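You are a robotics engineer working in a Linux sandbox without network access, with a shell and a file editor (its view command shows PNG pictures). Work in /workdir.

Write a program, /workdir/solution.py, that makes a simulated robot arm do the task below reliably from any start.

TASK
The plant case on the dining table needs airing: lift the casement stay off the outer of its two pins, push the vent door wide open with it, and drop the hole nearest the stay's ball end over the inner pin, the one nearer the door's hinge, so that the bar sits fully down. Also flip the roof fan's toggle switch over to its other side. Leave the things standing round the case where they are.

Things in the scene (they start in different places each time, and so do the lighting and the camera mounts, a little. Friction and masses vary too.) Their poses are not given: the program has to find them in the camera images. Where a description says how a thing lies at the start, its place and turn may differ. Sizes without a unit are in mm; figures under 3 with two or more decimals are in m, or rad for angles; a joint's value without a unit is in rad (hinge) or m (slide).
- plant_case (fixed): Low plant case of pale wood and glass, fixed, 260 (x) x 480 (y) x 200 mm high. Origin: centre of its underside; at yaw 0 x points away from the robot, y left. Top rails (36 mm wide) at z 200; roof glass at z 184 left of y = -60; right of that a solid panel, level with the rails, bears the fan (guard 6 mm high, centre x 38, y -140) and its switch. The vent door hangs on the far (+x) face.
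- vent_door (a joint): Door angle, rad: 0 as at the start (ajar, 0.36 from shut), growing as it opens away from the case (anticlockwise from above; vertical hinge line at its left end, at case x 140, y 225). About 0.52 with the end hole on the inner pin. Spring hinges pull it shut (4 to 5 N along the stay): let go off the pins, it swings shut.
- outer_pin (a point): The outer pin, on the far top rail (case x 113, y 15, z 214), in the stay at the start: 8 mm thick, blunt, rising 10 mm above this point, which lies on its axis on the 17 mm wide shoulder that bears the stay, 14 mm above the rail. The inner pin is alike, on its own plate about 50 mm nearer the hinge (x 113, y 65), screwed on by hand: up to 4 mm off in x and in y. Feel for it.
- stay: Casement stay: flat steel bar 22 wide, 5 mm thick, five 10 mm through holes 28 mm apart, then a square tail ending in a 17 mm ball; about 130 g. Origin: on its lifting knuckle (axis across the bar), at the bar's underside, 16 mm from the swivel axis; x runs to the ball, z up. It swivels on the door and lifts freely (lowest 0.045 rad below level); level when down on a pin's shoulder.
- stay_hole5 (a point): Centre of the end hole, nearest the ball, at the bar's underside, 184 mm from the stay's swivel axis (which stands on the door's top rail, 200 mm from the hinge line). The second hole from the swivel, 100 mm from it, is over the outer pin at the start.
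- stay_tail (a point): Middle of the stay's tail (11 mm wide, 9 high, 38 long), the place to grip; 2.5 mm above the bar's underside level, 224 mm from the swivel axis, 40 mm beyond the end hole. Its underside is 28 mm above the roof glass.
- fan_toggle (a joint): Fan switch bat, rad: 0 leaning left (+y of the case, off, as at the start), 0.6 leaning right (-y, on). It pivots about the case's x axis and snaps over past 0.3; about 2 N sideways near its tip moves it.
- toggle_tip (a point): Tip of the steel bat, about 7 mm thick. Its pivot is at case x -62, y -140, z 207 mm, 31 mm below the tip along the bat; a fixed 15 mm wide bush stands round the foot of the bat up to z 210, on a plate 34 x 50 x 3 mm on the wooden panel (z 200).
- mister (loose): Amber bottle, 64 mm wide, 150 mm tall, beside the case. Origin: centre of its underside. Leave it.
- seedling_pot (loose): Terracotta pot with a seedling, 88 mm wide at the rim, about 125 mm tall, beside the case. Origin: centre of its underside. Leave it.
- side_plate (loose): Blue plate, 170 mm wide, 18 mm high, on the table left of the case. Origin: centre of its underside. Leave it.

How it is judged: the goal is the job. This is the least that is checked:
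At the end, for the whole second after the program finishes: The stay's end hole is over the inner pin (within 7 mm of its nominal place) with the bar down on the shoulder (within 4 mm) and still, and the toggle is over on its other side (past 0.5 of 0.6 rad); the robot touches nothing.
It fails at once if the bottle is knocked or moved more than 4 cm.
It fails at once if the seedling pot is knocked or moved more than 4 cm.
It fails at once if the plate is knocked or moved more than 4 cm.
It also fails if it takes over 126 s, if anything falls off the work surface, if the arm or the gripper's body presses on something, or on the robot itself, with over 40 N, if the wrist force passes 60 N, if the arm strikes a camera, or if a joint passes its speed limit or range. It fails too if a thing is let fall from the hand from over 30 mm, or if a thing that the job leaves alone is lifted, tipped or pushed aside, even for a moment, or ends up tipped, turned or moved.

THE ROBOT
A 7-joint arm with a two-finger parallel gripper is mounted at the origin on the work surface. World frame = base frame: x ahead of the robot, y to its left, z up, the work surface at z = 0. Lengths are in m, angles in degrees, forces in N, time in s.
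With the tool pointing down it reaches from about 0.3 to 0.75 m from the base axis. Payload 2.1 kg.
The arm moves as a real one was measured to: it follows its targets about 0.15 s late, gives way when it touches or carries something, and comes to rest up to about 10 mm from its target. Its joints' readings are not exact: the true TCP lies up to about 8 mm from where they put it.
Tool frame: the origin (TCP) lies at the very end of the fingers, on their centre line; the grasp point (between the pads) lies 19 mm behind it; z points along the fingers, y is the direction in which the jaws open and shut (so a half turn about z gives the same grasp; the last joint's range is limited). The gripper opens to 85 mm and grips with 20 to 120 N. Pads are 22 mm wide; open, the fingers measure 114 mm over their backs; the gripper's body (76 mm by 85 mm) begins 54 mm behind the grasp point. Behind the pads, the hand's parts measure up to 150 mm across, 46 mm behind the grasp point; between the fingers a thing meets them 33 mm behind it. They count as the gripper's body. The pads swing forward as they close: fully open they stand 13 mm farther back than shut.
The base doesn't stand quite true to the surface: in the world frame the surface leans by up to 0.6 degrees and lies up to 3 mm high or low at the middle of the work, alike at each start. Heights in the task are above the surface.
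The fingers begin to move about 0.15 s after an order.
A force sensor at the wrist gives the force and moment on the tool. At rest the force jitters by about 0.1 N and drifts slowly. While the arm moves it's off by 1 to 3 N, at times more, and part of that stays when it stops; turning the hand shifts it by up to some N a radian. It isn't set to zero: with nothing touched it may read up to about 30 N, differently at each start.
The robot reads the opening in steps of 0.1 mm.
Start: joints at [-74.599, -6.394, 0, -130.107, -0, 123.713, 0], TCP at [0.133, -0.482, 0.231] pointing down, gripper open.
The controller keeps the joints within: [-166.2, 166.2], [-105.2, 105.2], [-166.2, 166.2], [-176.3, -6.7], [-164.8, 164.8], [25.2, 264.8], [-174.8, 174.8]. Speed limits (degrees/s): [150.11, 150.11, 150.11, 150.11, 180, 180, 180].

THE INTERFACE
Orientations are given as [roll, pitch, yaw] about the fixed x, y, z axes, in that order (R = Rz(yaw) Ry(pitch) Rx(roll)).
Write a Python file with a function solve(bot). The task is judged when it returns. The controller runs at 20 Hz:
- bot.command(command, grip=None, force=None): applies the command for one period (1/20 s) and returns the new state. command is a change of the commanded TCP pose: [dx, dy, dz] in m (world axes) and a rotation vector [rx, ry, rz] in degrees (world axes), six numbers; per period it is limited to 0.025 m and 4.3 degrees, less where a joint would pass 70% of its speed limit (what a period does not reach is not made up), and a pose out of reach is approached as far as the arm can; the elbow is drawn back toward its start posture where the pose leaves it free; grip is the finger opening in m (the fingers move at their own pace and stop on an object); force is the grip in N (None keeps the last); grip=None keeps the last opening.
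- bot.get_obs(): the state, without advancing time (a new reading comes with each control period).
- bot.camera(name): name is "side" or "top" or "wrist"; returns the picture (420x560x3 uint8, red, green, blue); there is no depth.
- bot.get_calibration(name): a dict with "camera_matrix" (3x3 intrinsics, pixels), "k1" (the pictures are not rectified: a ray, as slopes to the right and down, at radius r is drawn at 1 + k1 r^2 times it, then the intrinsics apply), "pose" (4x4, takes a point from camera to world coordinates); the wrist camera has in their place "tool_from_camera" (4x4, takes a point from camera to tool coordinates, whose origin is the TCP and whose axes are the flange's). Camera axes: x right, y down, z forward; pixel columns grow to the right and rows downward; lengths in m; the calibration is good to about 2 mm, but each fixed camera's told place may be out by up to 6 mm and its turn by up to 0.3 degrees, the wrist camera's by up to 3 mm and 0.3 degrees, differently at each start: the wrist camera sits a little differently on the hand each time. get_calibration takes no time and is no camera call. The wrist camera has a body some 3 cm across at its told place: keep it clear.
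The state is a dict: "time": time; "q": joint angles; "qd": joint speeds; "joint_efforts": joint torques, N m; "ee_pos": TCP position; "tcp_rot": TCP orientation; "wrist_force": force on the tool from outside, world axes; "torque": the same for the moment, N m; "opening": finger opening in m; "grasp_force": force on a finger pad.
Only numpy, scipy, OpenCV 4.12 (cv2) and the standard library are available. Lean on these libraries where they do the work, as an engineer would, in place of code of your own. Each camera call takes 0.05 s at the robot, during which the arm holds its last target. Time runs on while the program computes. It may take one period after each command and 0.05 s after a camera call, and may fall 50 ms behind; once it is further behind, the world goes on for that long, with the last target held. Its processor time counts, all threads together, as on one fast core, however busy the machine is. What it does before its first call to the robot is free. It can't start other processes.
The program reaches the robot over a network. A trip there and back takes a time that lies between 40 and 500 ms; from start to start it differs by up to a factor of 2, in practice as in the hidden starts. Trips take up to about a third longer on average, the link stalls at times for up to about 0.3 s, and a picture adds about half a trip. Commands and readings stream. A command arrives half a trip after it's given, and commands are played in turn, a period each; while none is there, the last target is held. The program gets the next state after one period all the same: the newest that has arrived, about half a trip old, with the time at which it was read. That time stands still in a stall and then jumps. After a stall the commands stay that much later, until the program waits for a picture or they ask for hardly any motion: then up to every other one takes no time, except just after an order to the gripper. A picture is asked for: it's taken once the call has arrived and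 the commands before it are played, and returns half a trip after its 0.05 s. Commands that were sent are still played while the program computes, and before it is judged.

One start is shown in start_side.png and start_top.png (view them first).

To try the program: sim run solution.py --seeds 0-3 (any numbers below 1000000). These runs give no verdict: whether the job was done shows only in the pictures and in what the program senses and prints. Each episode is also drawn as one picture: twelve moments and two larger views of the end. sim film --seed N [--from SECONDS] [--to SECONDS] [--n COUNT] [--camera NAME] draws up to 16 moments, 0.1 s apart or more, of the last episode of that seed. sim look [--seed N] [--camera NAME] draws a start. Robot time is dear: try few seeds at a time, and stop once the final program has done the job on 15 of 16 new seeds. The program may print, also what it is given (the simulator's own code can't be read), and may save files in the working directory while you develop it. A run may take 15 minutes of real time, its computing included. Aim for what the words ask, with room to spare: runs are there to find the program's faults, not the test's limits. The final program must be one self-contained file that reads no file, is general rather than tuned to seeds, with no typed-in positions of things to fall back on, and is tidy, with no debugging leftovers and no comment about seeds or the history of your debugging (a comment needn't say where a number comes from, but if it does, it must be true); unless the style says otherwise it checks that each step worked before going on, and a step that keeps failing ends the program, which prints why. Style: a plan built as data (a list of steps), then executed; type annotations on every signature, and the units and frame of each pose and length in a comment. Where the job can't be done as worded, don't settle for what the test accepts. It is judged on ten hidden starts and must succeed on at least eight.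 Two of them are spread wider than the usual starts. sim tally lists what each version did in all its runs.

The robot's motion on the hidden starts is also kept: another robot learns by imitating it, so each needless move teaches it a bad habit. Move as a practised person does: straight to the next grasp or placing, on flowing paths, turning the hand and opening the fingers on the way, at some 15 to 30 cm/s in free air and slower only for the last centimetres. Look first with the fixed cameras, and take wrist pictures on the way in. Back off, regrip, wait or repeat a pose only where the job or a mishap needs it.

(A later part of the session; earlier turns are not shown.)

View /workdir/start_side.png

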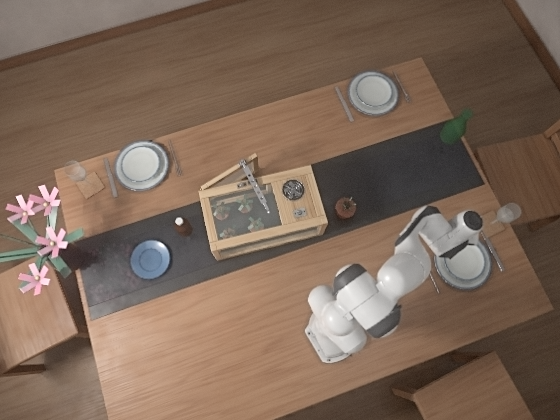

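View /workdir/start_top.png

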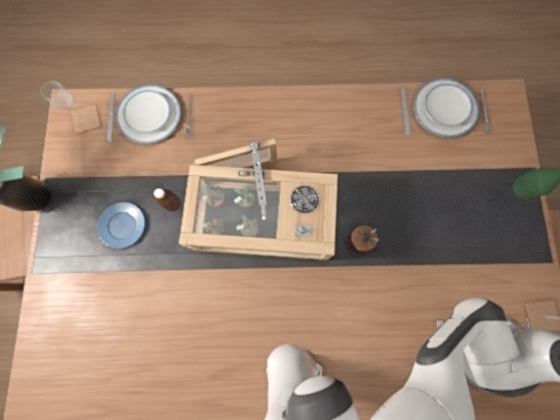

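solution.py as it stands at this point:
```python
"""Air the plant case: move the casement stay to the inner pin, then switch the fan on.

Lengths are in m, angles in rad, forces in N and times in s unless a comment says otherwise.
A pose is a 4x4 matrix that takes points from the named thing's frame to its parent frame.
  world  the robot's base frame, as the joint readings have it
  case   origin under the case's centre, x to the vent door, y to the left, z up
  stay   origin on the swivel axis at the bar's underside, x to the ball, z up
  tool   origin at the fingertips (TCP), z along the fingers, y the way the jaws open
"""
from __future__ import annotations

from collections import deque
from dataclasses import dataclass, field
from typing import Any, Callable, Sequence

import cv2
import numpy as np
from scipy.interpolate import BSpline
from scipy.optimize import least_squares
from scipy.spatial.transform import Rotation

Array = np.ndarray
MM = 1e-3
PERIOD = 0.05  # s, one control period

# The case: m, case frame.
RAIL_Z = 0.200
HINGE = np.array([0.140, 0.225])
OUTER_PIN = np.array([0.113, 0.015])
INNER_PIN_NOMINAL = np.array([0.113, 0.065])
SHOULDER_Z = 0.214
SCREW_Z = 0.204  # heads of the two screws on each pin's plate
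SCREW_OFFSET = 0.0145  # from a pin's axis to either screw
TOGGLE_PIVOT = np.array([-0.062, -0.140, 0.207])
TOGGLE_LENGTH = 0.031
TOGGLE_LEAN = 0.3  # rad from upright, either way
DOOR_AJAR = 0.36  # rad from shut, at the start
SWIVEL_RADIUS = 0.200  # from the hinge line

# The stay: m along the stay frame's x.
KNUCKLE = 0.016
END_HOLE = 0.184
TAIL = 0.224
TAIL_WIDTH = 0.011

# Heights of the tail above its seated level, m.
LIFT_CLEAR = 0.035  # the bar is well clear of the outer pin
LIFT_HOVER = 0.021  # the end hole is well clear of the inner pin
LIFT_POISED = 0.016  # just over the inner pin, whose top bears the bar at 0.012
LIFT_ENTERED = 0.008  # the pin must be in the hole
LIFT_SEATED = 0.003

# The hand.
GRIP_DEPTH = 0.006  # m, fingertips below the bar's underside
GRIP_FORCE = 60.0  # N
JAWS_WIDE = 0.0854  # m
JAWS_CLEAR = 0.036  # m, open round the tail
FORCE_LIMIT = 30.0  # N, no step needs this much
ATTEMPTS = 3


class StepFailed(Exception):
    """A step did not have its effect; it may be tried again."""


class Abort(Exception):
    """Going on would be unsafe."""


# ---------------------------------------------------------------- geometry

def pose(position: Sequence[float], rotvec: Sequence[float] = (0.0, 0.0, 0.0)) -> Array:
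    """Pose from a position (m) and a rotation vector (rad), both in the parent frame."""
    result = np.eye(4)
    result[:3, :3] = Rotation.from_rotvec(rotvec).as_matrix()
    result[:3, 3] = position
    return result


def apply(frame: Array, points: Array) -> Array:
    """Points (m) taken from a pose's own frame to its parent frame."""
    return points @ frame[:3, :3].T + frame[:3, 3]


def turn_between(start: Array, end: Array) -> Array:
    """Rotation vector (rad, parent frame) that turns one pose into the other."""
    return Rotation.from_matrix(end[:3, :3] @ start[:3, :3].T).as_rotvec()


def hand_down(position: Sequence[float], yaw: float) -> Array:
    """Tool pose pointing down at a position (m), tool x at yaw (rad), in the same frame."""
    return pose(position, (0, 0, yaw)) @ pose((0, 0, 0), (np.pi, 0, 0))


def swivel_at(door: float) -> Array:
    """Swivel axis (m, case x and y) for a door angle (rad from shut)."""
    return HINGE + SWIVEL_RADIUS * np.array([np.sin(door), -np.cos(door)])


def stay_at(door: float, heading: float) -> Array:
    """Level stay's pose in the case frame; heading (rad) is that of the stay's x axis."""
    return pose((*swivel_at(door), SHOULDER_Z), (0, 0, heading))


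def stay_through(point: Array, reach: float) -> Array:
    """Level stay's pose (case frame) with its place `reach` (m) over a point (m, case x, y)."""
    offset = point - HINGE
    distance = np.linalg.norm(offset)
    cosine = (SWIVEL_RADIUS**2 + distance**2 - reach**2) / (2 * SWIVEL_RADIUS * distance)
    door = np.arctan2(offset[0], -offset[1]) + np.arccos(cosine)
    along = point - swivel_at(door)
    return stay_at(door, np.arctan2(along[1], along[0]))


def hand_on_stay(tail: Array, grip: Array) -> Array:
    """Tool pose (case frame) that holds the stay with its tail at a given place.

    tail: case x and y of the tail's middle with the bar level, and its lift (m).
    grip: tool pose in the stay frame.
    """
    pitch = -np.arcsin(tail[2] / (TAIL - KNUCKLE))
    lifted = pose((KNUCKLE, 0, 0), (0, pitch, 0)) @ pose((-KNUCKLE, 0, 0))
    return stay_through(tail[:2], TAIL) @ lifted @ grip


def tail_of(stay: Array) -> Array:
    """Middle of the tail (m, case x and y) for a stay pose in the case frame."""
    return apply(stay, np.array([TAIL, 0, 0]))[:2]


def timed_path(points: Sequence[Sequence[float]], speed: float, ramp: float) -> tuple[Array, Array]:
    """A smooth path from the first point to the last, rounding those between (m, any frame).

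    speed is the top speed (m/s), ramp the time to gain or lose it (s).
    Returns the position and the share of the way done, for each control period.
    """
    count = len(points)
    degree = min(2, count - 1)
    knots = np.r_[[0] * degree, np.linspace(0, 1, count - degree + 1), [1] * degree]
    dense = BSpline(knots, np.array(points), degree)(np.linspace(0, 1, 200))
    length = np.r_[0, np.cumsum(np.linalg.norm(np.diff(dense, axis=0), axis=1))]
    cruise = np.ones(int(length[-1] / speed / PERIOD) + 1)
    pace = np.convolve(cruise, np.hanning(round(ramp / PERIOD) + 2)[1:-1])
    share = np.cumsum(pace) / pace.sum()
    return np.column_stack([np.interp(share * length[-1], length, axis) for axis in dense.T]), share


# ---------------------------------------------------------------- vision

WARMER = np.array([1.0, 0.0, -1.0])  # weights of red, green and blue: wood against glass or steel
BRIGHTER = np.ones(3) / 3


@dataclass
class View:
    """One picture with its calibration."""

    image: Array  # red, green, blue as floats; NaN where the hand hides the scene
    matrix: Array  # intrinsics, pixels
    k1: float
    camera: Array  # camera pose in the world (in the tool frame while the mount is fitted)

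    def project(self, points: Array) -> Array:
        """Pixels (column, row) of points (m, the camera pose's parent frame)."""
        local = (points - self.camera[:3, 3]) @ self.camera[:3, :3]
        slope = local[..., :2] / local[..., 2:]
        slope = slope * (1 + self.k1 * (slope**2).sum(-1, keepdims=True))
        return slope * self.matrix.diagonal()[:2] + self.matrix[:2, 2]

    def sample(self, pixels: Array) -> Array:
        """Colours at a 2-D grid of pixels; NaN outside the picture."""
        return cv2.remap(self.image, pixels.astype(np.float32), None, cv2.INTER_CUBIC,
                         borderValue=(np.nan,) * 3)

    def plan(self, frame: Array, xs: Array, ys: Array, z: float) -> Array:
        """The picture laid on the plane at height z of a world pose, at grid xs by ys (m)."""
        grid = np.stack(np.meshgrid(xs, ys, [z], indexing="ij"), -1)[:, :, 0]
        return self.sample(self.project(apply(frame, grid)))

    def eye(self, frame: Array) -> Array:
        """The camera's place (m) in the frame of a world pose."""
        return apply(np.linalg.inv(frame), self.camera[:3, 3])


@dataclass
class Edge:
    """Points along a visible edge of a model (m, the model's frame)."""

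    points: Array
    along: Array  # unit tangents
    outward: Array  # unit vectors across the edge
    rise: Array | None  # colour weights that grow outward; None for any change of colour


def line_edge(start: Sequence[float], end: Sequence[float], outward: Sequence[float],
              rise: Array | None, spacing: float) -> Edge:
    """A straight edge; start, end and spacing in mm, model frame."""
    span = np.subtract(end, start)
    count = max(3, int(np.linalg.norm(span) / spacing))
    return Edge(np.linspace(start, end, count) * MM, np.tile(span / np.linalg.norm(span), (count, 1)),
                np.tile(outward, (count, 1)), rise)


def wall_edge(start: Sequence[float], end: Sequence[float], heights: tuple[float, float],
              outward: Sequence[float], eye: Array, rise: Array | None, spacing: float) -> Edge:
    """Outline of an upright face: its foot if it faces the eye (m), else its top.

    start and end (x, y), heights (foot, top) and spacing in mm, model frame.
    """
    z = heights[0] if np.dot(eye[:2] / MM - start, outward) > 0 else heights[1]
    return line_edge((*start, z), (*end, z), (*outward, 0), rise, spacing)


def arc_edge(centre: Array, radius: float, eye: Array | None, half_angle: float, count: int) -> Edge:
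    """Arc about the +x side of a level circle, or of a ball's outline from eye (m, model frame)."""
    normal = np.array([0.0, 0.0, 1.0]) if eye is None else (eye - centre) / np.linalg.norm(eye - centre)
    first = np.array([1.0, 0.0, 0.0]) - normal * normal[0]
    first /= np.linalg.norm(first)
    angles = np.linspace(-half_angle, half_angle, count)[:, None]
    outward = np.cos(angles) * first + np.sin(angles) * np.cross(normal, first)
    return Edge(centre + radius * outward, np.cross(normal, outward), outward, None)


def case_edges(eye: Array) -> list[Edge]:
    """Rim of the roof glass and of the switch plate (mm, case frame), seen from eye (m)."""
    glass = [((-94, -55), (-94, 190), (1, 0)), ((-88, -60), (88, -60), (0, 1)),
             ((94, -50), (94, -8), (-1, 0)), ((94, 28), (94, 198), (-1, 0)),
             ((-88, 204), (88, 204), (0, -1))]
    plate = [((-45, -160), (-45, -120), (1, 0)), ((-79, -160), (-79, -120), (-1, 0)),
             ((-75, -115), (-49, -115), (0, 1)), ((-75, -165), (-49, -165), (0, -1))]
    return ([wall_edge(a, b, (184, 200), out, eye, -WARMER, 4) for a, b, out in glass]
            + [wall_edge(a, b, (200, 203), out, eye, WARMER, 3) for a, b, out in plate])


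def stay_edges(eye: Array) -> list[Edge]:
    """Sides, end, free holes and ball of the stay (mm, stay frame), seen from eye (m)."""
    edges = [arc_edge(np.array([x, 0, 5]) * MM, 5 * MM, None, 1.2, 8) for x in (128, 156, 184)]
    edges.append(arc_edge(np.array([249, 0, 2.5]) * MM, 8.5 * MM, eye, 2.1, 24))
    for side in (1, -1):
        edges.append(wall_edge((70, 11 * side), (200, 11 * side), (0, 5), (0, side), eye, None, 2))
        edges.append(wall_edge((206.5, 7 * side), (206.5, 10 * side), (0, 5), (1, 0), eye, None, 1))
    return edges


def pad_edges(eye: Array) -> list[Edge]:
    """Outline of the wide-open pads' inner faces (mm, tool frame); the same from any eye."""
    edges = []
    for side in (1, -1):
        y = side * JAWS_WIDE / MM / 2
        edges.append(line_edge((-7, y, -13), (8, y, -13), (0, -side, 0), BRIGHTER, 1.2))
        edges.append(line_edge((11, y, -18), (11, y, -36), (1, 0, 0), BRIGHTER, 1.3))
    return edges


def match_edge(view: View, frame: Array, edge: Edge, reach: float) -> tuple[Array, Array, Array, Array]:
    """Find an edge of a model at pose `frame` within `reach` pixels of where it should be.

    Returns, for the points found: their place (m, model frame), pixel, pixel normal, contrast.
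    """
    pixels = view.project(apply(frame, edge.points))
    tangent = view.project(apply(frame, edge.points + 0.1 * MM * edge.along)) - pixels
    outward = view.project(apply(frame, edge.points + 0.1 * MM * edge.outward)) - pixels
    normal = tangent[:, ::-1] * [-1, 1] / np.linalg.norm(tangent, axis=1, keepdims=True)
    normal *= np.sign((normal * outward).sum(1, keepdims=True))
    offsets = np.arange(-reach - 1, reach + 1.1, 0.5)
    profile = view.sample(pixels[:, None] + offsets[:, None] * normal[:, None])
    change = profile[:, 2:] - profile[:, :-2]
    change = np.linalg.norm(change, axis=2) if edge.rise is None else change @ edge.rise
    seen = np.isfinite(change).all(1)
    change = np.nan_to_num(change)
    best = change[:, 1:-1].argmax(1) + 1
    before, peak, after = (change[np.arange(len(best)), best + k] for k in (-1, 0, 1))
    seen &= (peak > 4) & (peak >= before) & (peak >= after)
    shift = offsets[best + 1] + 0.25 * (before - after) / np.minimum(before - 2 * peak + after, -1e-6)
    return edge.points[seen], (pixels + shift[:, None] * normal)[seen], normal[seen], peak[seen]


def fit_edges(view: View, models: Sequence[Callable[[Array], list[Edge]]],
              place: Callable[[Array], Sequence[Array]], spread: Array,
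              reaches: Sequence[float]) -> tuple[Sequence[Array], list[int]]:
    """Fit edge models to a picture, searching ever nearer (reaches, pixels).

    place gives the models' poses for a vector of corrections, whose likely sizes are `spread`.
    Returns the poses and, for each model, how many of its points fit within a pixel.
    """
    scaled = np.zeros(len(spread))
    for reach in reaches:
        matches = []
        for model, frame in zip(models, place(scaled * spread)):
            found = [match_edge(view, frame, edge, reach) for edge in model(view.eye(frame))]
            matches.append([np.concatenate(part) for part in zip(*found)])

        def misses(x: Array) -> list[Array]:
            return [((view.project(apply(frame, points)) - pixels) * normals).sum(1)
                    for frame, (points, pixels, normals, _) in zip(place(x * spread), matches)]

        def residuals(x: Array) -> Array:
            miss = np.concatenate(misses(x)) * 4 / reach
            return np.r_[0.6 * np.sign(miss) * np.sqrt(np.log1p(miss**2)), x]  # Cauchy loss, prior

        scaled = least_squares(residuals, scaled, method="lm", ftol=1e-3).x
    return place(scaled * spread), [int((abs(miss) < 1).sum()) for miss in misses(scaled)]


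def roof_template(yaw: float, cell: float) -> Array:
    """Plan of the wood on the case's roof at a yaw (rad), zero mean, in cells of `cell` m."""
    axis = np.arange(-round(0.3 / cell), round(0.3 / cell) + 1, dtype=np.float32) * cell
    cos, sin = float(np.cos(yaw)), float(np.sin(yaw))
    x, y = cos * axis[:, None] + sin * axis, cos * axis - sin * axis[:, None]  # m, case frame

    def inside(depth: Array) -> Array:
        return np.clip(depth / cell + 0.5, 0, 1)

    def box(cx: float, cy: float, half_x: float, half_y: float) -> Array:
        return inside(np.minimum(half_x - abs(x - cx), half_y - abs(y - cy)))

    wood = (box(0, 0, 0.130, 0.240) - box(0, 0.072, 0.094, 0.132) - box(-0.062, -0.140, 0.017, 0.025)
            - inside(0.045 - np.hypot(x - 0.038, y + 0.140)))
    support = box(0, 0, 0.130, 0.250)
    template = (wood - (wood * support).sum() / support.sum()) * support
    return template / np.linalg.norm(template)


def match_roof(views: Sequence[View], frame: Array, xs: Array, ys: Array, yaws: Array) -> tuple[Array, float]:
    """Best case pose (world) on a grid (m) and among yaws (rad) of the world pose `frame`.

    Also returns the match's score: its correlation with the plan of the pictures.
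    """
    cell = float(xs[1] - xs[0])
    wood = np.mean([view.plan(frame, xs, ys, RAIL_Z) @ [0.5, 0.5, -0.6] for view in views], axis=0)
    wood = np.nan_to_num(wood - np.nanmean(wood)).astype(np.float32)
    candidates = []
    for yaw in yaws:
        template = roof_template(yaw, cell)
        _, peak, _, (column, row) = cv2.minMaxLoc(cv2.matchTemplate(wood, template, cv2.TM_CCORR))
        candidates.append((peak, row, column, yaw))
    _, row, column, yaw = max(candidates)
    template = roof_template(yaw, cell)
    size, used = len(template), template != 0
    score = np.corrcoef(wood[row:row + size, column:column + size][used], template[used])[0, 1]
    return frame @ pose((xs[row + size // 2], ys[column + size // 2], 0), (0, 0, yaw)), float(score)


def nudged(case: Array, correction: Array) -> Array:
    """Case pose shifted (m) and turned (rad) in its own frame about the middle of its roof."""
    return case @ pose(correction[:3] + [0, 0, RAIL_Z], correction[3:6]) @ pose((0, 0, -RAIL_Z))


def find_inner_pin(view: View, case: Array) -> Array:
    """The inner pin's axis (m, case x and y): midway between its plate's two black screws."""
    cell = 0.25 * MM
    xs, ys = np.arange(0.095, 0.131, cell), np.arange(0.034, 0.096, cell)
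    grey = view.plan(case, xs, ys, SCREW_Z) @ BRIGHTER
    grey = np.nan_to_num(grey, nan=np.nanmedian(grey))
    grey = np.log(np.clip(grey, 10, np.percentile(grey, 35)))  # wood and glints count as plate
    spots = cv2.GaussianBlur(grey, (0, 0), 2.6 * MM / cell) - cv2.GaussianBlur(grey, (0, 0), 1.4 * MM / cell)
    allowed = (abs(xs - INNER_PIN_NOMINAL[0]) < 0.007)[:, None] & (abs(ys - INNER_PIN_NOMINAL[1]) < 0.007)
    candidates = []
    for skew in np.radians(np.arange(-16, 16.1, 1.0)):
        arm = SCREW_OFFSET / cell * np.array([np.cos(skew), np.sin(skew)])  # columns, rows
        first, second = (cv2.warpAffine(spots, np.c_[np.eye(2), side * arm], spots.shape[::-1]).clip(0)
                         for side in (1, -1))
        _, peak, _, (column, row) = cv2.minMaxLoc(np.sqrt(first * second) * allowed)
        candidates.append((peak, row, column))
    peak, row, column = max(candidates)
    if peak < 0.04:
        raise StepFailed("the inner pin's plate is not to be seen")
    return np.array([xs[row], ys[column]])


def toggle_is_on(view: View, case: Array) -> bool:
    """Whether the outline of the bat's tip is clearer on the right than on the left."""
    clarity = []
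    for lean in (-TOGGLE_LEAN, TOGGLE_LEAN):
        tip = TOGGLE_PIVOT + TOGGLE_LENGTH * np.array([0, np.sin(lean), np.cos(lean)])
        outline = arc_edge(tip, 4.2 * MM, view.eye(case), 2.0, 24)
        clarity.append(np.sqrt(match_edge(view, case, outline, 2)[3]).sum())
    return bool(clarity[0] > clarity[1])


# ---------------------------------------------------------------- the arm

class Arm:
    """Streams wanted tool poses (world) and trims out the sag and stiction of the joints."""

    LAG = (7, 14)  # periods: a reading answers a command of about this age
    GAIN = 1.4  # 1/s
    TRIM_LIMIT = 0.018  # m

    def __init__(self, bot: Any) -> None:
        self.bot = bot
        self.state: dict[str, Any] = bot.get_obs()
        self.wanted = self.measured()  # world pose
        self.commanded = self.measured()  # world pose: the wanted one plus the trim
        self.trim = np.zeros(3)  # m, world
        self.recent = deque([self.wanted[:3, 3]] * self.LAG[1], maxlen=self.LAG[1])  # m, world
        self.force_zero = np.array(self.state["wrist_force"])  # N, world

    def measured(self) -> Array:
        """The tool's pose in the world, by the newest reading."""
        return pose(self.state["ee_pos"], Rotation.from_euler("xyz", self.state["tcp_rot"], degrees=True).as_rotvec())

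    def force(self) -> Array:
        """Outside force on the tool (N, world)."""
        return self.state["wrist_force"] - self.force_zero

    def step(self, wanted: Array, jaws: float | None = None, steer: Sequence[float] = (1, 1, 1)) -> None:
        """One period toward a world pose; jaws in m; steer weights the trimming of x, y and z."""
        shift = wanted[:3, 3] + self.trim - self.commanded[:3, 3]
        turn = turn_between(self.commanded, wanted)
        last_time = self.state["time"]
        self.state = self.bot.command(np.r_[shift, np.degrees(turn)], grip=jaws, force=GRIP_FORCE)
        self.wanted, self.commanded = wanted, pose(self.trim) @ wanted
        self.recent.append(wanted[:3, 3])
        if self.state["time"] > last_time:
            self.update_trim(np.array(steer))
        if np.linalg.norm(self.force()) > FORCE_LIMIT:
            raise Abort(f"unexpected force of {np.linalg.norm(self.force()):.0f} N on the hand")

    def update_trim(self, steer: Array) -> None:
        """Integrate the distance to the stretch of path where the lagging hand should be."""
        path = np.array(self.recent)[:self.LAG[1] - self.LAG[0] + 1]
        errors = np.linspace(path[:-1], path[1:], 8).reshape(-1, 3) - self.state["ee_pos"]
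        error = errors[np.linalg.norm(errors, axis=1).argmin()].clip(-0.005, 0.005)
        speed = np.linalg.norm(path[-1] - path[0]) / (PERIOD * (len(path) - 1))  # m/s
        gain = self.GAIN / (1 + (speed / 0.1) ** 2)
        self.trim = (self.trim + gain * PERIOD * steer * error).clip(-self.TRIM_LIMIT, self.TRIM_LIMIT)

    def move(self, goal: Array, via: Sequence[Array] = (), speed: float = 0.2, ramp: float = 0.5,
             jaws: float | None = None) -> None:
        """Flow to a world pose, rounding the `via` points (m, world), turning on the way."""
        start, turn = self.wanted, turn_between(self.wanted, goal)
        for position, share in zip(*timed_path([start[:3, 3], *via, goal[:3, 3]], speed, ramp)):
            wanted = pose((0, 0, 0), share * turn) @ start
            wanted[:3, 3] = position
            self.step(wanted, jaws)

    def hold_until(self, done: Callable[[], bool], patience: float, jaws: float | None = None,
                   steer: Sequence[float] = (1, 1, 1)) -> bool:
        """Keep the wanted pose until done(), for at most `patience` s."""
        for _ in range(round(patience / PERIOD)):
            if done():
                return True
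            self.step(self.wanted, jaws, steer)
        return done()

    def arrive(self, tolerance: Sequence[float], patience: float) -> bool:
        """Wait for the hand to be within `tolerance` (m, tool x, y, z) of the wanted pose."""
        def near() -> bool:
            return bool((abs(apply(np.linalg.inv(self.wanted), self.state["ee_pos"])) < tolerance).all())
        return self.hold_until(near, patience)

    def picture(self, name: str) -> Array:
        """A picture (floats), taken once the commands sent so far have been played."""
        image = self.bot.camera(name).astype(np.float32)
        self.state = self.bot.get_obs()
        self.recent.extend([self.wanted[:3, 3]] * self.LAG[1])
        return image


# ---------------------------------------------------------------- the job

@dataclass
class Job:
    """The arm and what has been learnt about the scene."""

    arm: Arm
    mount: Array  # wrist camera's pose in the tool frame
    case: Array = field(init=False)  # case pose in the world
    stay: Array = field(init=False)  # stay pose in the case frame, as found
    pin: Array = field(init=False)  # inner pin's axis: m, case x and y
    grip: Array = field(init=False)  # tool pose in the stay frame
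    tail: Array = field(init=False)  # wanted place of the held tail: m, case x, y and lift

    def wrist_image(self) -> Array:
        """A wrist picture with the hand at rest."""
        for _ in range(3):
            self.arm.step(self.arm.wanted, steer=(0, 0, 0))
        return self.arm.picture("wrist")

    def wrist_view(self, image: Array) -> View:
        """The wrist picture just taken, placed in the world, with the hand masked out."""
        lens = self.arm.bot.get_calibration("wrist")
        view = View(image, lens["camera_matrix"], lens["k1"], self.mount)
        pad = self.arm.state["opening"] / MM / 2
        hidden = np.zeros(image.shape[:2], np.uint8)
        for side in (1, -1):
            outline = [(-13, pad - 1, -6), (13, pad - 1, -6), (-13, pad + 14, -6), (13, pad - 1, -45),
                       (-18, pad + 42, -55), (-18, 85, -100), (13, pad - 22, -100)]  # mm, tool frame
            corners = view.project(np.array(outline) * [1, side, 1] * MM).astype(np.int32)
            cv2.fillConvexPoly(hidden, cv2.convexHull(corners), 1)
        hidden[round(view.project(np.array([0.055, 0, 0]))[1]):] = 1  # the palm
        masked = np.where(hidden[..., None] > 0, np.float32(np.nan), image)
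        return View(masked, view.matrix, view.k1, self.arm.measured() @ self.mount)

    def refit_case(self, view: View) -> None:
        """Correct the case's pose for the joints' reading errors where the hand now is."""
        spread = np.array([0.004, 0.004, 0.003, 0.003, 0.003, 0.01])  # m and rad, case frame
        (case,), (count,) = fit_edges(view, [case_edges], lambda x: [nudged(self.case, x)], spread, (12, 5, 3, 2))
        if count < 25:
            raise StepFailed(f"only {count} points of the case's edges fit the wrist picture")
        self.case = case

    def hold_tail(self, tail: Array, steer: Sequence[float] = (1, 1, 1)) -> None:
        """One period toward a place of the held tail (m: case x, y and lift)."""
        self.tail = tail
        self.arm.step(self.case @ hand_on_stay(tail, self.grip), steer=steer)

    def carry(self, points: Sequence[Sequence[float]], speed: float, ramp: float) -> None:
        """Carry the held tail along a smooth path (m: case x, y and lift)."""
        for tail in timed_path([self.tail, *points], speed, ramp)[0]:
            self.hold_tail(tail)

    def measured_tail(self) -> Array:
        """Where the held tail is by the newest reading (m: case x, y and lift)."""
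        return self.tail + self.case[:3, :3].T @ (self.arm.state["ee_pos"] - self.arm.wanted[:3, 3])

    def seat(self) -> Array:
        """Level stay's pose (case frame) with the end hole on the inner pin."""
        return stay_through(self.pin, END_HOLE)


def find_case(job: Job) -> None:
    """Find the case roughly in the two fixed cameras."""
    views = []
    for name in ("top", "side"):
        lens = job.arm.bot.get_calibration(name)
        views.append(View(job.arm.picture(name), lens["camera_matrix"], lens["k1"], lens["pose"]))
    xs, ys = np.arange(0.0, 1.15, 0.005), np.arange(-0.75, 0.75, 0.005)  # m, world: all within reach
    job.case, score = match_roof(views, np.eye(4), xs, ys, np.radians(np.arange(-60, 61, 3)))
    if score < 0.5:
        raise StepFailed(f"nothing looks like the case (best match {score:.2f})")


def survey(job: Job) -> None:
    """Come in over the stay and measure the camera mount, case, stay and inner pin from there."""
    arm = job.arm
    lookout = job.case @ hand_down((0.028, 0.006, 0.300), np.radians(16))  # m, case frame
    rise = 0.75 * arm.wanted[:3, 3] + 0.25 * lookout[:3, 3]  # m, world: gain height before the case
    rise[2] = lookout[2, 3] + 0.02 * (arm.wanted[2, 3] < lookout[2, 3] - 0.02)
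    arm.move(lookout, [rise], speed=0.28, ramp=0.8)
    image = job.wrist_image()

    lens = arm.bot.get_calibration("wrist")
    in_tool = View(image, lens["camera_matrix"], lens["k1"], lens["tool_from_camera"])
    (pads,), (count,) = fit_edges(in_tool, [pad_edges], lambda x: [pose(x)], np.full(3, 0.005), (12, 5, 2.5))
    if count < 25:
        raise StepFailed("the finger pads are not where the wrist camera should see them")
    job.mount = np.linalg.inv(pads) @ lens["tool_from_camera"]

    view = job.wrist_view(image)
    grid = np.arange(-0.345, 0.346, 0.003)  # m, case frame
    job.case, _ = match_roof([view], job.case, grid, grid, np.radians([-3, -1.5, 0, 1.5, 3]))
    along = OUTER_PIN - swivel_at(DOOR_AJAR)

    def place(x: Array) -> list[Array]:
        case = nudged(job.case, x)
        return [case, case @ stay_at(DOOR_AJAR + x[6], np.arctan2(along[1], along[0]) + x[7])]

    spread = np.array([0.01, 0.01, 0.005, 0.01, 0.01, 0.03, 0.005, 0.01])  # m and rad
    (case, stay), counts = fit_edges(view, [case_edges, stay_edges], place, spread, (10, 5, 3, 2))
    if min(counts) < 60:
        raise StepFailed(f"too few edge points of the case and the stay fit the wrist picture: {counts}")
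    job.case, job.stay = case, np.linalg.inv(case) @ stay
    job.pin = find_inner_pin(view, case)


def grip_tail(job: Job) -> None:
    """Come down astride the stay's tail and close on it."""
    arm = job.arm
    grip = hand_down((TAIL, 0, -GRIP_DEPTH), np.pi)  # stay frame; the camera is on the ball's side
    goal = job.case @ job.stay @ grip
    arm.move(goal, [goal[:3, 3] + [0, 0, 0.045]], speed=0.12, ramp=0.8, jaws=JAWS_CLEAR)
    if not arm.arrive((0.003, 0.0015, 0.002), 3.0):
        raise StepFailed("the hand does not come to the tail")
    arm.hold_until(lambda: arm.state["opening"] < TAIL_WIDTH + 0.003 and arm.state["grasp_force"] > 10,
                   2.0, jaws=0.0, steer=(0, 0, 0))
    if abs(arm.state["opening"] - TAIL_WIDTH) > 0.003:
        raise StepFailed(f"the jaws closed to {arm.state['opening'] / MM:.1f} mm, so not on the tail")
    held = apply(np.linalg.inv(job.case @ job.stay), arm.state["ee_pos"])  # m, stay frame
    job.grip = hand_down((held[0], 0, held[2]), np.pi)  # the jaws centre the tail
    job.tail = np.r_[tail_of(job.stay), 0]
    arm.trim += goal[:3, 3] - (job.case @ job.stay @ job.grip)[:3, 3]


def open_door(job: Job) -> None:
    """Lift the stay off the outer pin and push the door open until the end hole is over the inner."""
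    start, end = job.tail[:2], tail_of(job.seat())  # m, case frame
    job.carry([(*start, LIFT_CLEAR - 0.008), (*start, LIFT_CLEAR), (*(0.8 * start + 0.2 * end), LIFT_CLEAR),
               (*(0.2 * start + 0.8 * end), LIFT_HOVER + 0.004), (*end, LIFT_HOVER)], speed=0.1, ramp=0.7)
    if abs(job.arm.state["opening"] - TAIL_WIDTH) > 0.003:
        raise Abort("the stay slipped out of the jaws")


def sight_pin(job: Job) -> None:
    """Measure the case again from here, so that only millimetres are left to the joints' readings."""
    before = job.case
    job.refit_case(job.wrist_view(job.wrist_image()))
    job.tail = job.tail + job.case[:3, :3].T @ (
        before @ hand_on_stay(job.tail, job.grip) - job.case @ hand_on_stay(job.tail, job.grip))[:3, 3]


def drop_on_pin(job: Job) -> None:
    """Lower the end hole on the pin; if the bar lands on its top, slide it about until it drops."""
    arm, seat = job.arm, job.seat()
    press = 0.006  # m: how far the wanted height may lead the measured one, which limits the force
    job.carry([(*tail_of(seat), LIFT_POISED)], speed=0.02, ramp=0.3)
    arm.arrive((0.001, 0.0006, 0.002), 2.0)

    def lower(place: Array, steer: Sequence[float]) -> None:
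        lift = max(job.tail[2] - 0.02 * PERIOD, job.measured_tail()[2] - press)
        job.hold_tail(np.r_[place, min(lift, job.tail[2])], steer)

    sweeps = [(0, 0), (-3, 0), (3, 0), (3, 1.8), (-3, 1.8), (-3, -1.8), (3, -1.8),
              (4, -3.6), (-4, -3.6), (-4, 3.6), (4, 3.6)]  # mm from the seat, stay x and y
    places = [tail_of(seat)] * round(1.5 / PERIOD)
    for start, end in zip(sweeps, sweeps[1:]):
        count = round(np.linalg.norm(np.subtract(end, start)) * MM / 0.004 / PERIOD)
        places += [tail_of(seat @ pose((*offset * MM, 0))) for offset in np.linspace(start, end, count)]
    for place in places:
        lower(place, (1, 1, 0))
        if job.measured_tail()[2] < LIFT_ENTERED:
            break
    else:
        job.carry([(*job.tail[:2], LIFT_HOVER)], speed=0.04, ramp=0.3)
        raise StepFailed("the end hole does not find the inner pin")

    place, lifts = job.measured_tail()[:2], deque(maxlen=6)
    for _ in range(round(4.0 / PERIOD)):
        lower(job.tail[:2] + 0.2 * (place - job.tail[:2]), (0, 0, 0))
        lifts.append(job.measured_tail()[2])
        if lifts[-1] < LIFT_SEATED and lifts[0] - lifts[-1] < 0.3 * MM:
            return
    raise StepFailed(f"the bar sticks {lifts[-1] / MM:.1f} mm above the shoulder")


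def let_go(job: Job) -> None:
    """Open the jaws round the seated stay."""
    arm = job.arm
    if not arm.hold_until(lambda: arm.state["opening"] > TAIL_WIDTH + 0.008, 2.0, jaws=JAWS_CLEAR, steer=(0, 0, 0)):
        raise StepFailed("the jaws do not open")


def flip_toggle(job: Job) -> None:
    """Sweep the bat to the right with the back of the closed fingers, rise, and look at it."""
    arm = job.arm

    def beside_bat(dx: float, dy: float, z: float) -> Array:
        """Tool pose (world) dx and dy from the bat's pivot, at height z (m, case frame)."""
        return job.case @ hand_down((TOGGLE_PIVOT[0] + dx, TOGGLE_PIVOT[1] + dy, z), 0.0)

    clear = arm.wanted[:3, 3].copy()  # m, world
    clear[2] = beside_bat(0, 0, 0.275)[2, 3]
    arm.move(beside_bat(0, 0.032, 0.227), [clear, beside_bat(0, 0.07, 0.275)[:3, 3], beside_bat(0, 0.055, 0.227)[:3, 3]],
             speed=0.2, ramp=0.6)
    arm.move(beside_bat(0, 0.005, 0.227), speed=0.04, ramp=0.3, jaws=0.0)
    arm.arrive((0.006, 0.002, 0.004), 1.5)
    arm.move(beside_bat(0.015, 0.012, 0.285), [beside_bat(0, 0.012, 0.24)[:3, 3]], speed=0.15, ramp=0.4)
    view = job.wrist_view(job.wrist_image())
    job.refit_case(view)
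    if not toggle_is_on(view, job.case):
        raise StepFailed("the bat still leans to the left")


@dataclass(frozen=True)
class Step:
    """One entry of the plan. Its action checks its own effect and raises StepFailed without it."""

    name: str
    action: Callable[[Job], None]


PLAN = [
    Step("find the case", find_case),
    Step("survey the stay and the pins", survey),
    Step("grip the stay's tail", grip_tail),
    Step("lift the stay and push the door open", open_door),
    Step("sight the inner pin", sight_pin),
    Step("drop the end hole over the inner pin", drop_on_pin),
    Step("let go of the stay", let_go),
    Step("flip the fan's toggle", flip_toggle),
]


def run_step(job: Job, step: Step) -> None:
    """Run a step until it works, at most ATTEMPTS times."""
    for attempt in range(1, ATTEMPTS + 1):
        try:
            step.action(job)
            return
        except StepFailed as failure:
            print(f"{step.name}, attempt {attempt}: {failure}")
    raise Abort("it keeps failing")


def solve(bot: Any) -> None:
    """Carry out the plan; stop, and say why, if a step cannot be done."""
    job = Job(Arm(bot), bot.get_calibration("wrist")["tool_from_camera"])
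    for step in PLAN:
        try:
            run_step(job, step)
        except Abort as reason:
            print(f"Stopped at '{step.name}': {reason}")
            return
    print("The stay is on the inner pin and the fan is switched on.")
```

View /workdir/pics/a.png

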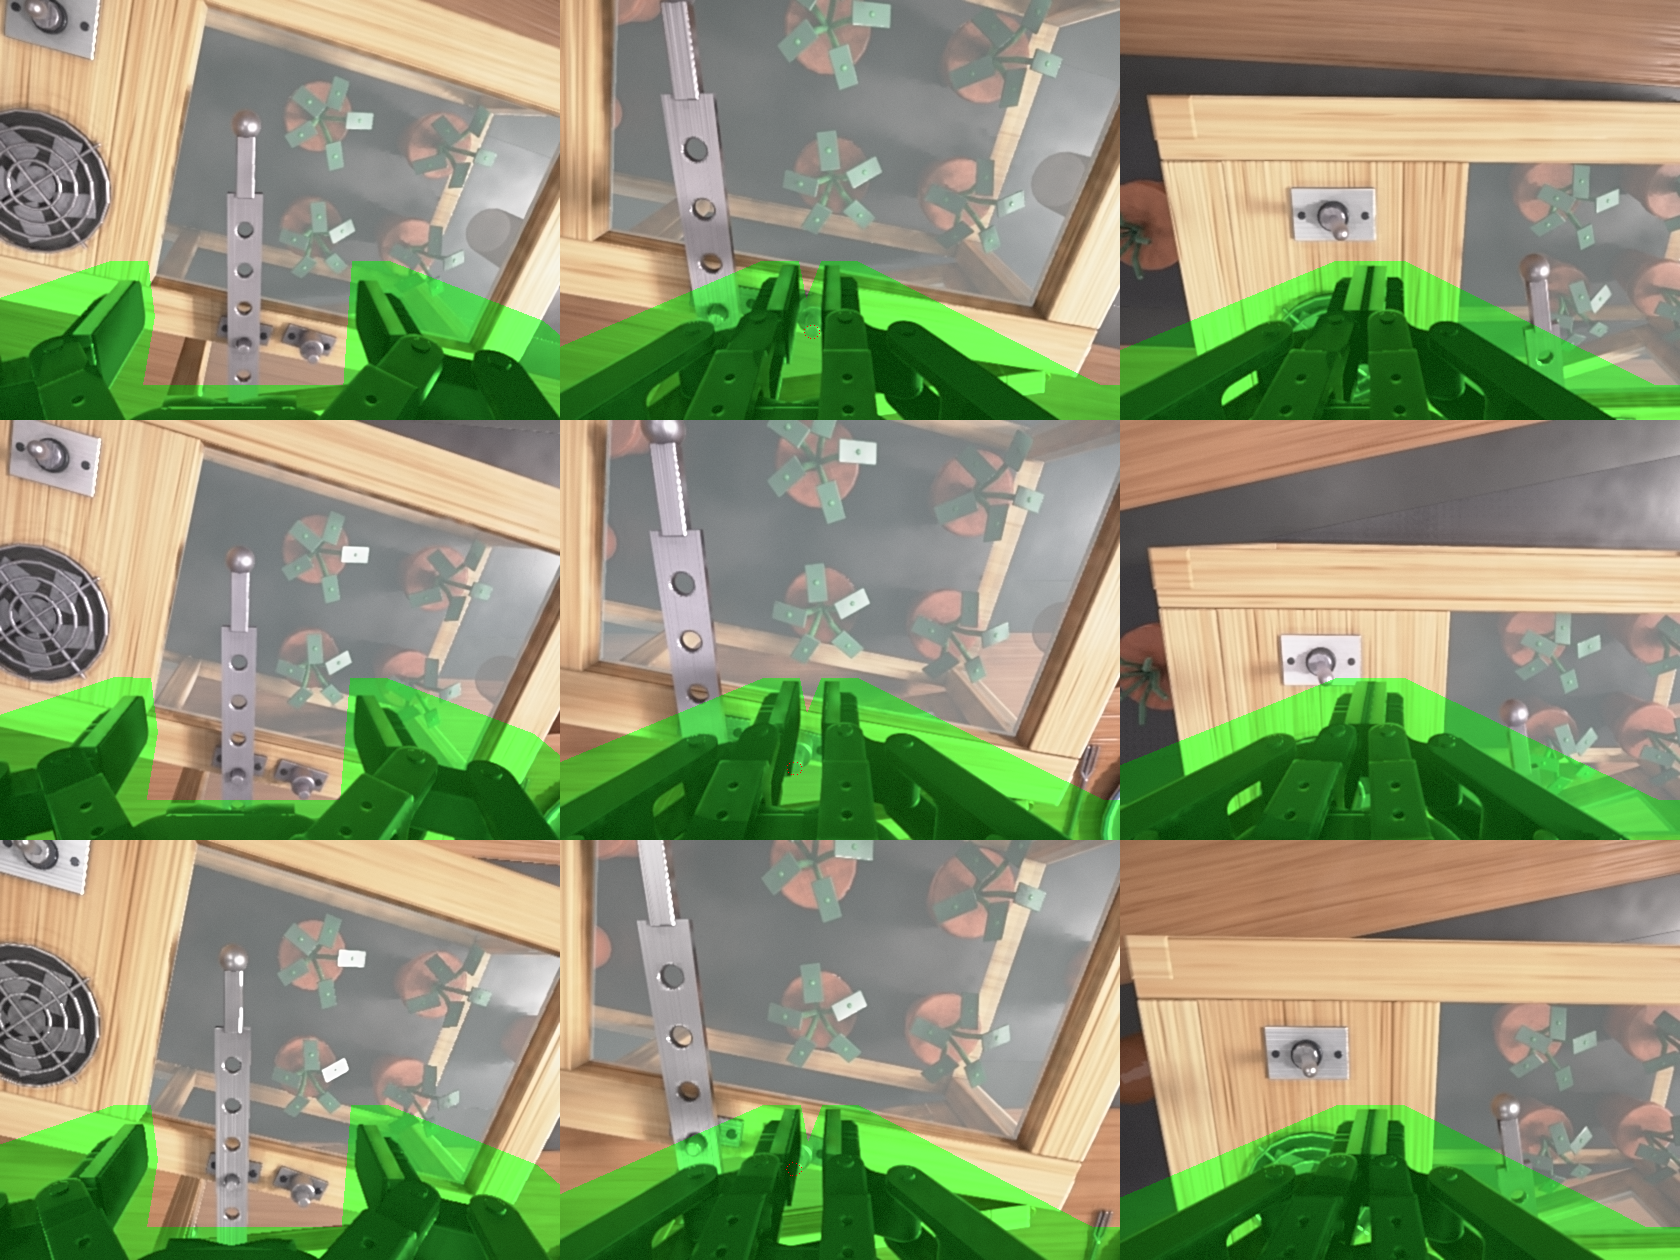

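```bash
cd /workdir; python3 - <<'E'
s=open('solution.py').read()
s=s.replace('''             jaws: float | None = None) -> None:
        """Flow to a world pose, rounding the `via` points (m, world), turning on the way."""''','''             jaws: float | None = None, jaws_from: float = 0.0) -> None:
        """Flow to a world pose, rounding the `via` points (m, world), turning on the way.

        The jaws are sent to `jaws` (m) once the share `jaws_from` of the way is done.
        """''')
s=s.replace('''            self.step(wanted, jaws)
''','''            self.step(wanted, jaws if share >= jaws_from else None)
''')
s=s.replace("speed=0.2, ramp=0.6)","speed=0.2, ramp=0.6, jaws=0.0, jaws_from=0.25)").replace("speed=0.04, ramp=0.3, jaws=0.0)","speed=0.04, ramp=0.3)")
open('solution.py','w').write(s)
E
cat solution.py wrap.txt > dev.py; echo 'toggle_is_on=lambda v,c:True' >> dev.py; sim run dev.py --seeds 5-6
```

```text
seed 5: ran (25.77 s, 0.07 s of it while the program computed)
  peaks (forces smoothed over 0.04 s; joint_speed as a share of its limit): {'wrist_N': 35.14, 'joint_speed': 0.26}
  printed:
     0.84 find the case F [-0.1  0.1  0. ] trim [0. 0. 0.]
     4.59 survey the sta F [-0.4 -1.2  0. ] trim [-1.   0.7  0.6] case [ 0.564 -0.013  0.001] [ 0.7  1.1 -6.7] pin [107.8  66.3]
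    grip the stay's tail, attempt 1: the jaws closed to 17.0 mm, so not on the tail
    grip the stay's tail, attempt 2: the jaws closed to 18.6 mm, so not on the tail
    14.22 grip the stay' F [-4.9 -1.8  6.2] trim [ 3.7  3.5 -0.7]
    16.26 lift the stay  F [-6.  -1.8  0.5] trim [7.3 0.3 1.4] tail-seat [20.6 12.  23.3]
    16.91 sight the inne F [-7.3 -0.6  0.4] trim [7.3 0.3 1.4] tail-seat [ 2.1  3.8 16.9]
    21.32 drop the end h F [-8.1  1.2  2.6] trim [12.9  0.5 -0.5] tail-seat [-2.8 -1.5  1.3]
    21.81 let go of the  F [-7.3 -4.9  5.1] trim [12.9  0.5 -0.5]
    24.21 flip the fan's F [ 9.7 24.  15.1] trim [ 9.6  3.6 -0.8]
    Stopped at 'flip the fan's toggle': unexpected force of 30 N on the hand
seed 6: ran (28.83 s, 0.07 s of it while the program computed)
  peaks (forces smoothed over 0.04 s; joint_speed as a share of its limit): {'wrist_N': 19.13, 'joint_speed': 0.25}
  printed:
     0.75 find the case F [-0.1  0.   0. ] trim [0. 0. 0.]
     4.43 survey the sta F [-1.8 -0.5  0. ] trim [-0.6  0.6  0.5] case [ 0.528 -0.082  0.005] [-0.2 -1.  -4.2] pin [117.8  66.5]
     7.16 grip the stay' F [-3.9 -0.3  3.2] trim [ 2.9 -1.6  0.3]
     9.27 lift the stay  F [-6.9 -3.  -0.1] trim [ 4.7 -3.7  1.7] tail-seat [25.4 11.3 24.3]
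     9.93 sight the inne F [-7.7 -1.7  0.7] trim [ 4.7 -3.7  1.7] tail-seat [10.3  5.3 22.4]
    21.03 drop the end h F [-14.4  -3.4   9.2] trim [18.   7.4 -2.6] tail-seat [ 1.5 -2.4  0.4]
    21.53 let go of the  F [-5.6 -0.2  5.6] trim [18.   7.4 -2.6]
    27.41 flip the fan's F [-1.5 -0.2  0.1] trim [ 1.2 -4.1 -1.6]
    The stay is on the inner pin and the fan is switched on.
seed 5 drawn, picture: /workdir/pics/film_7_5.png
seed 6 drawn, picture: /workdir/pics/film_7_6.png
2 run
```

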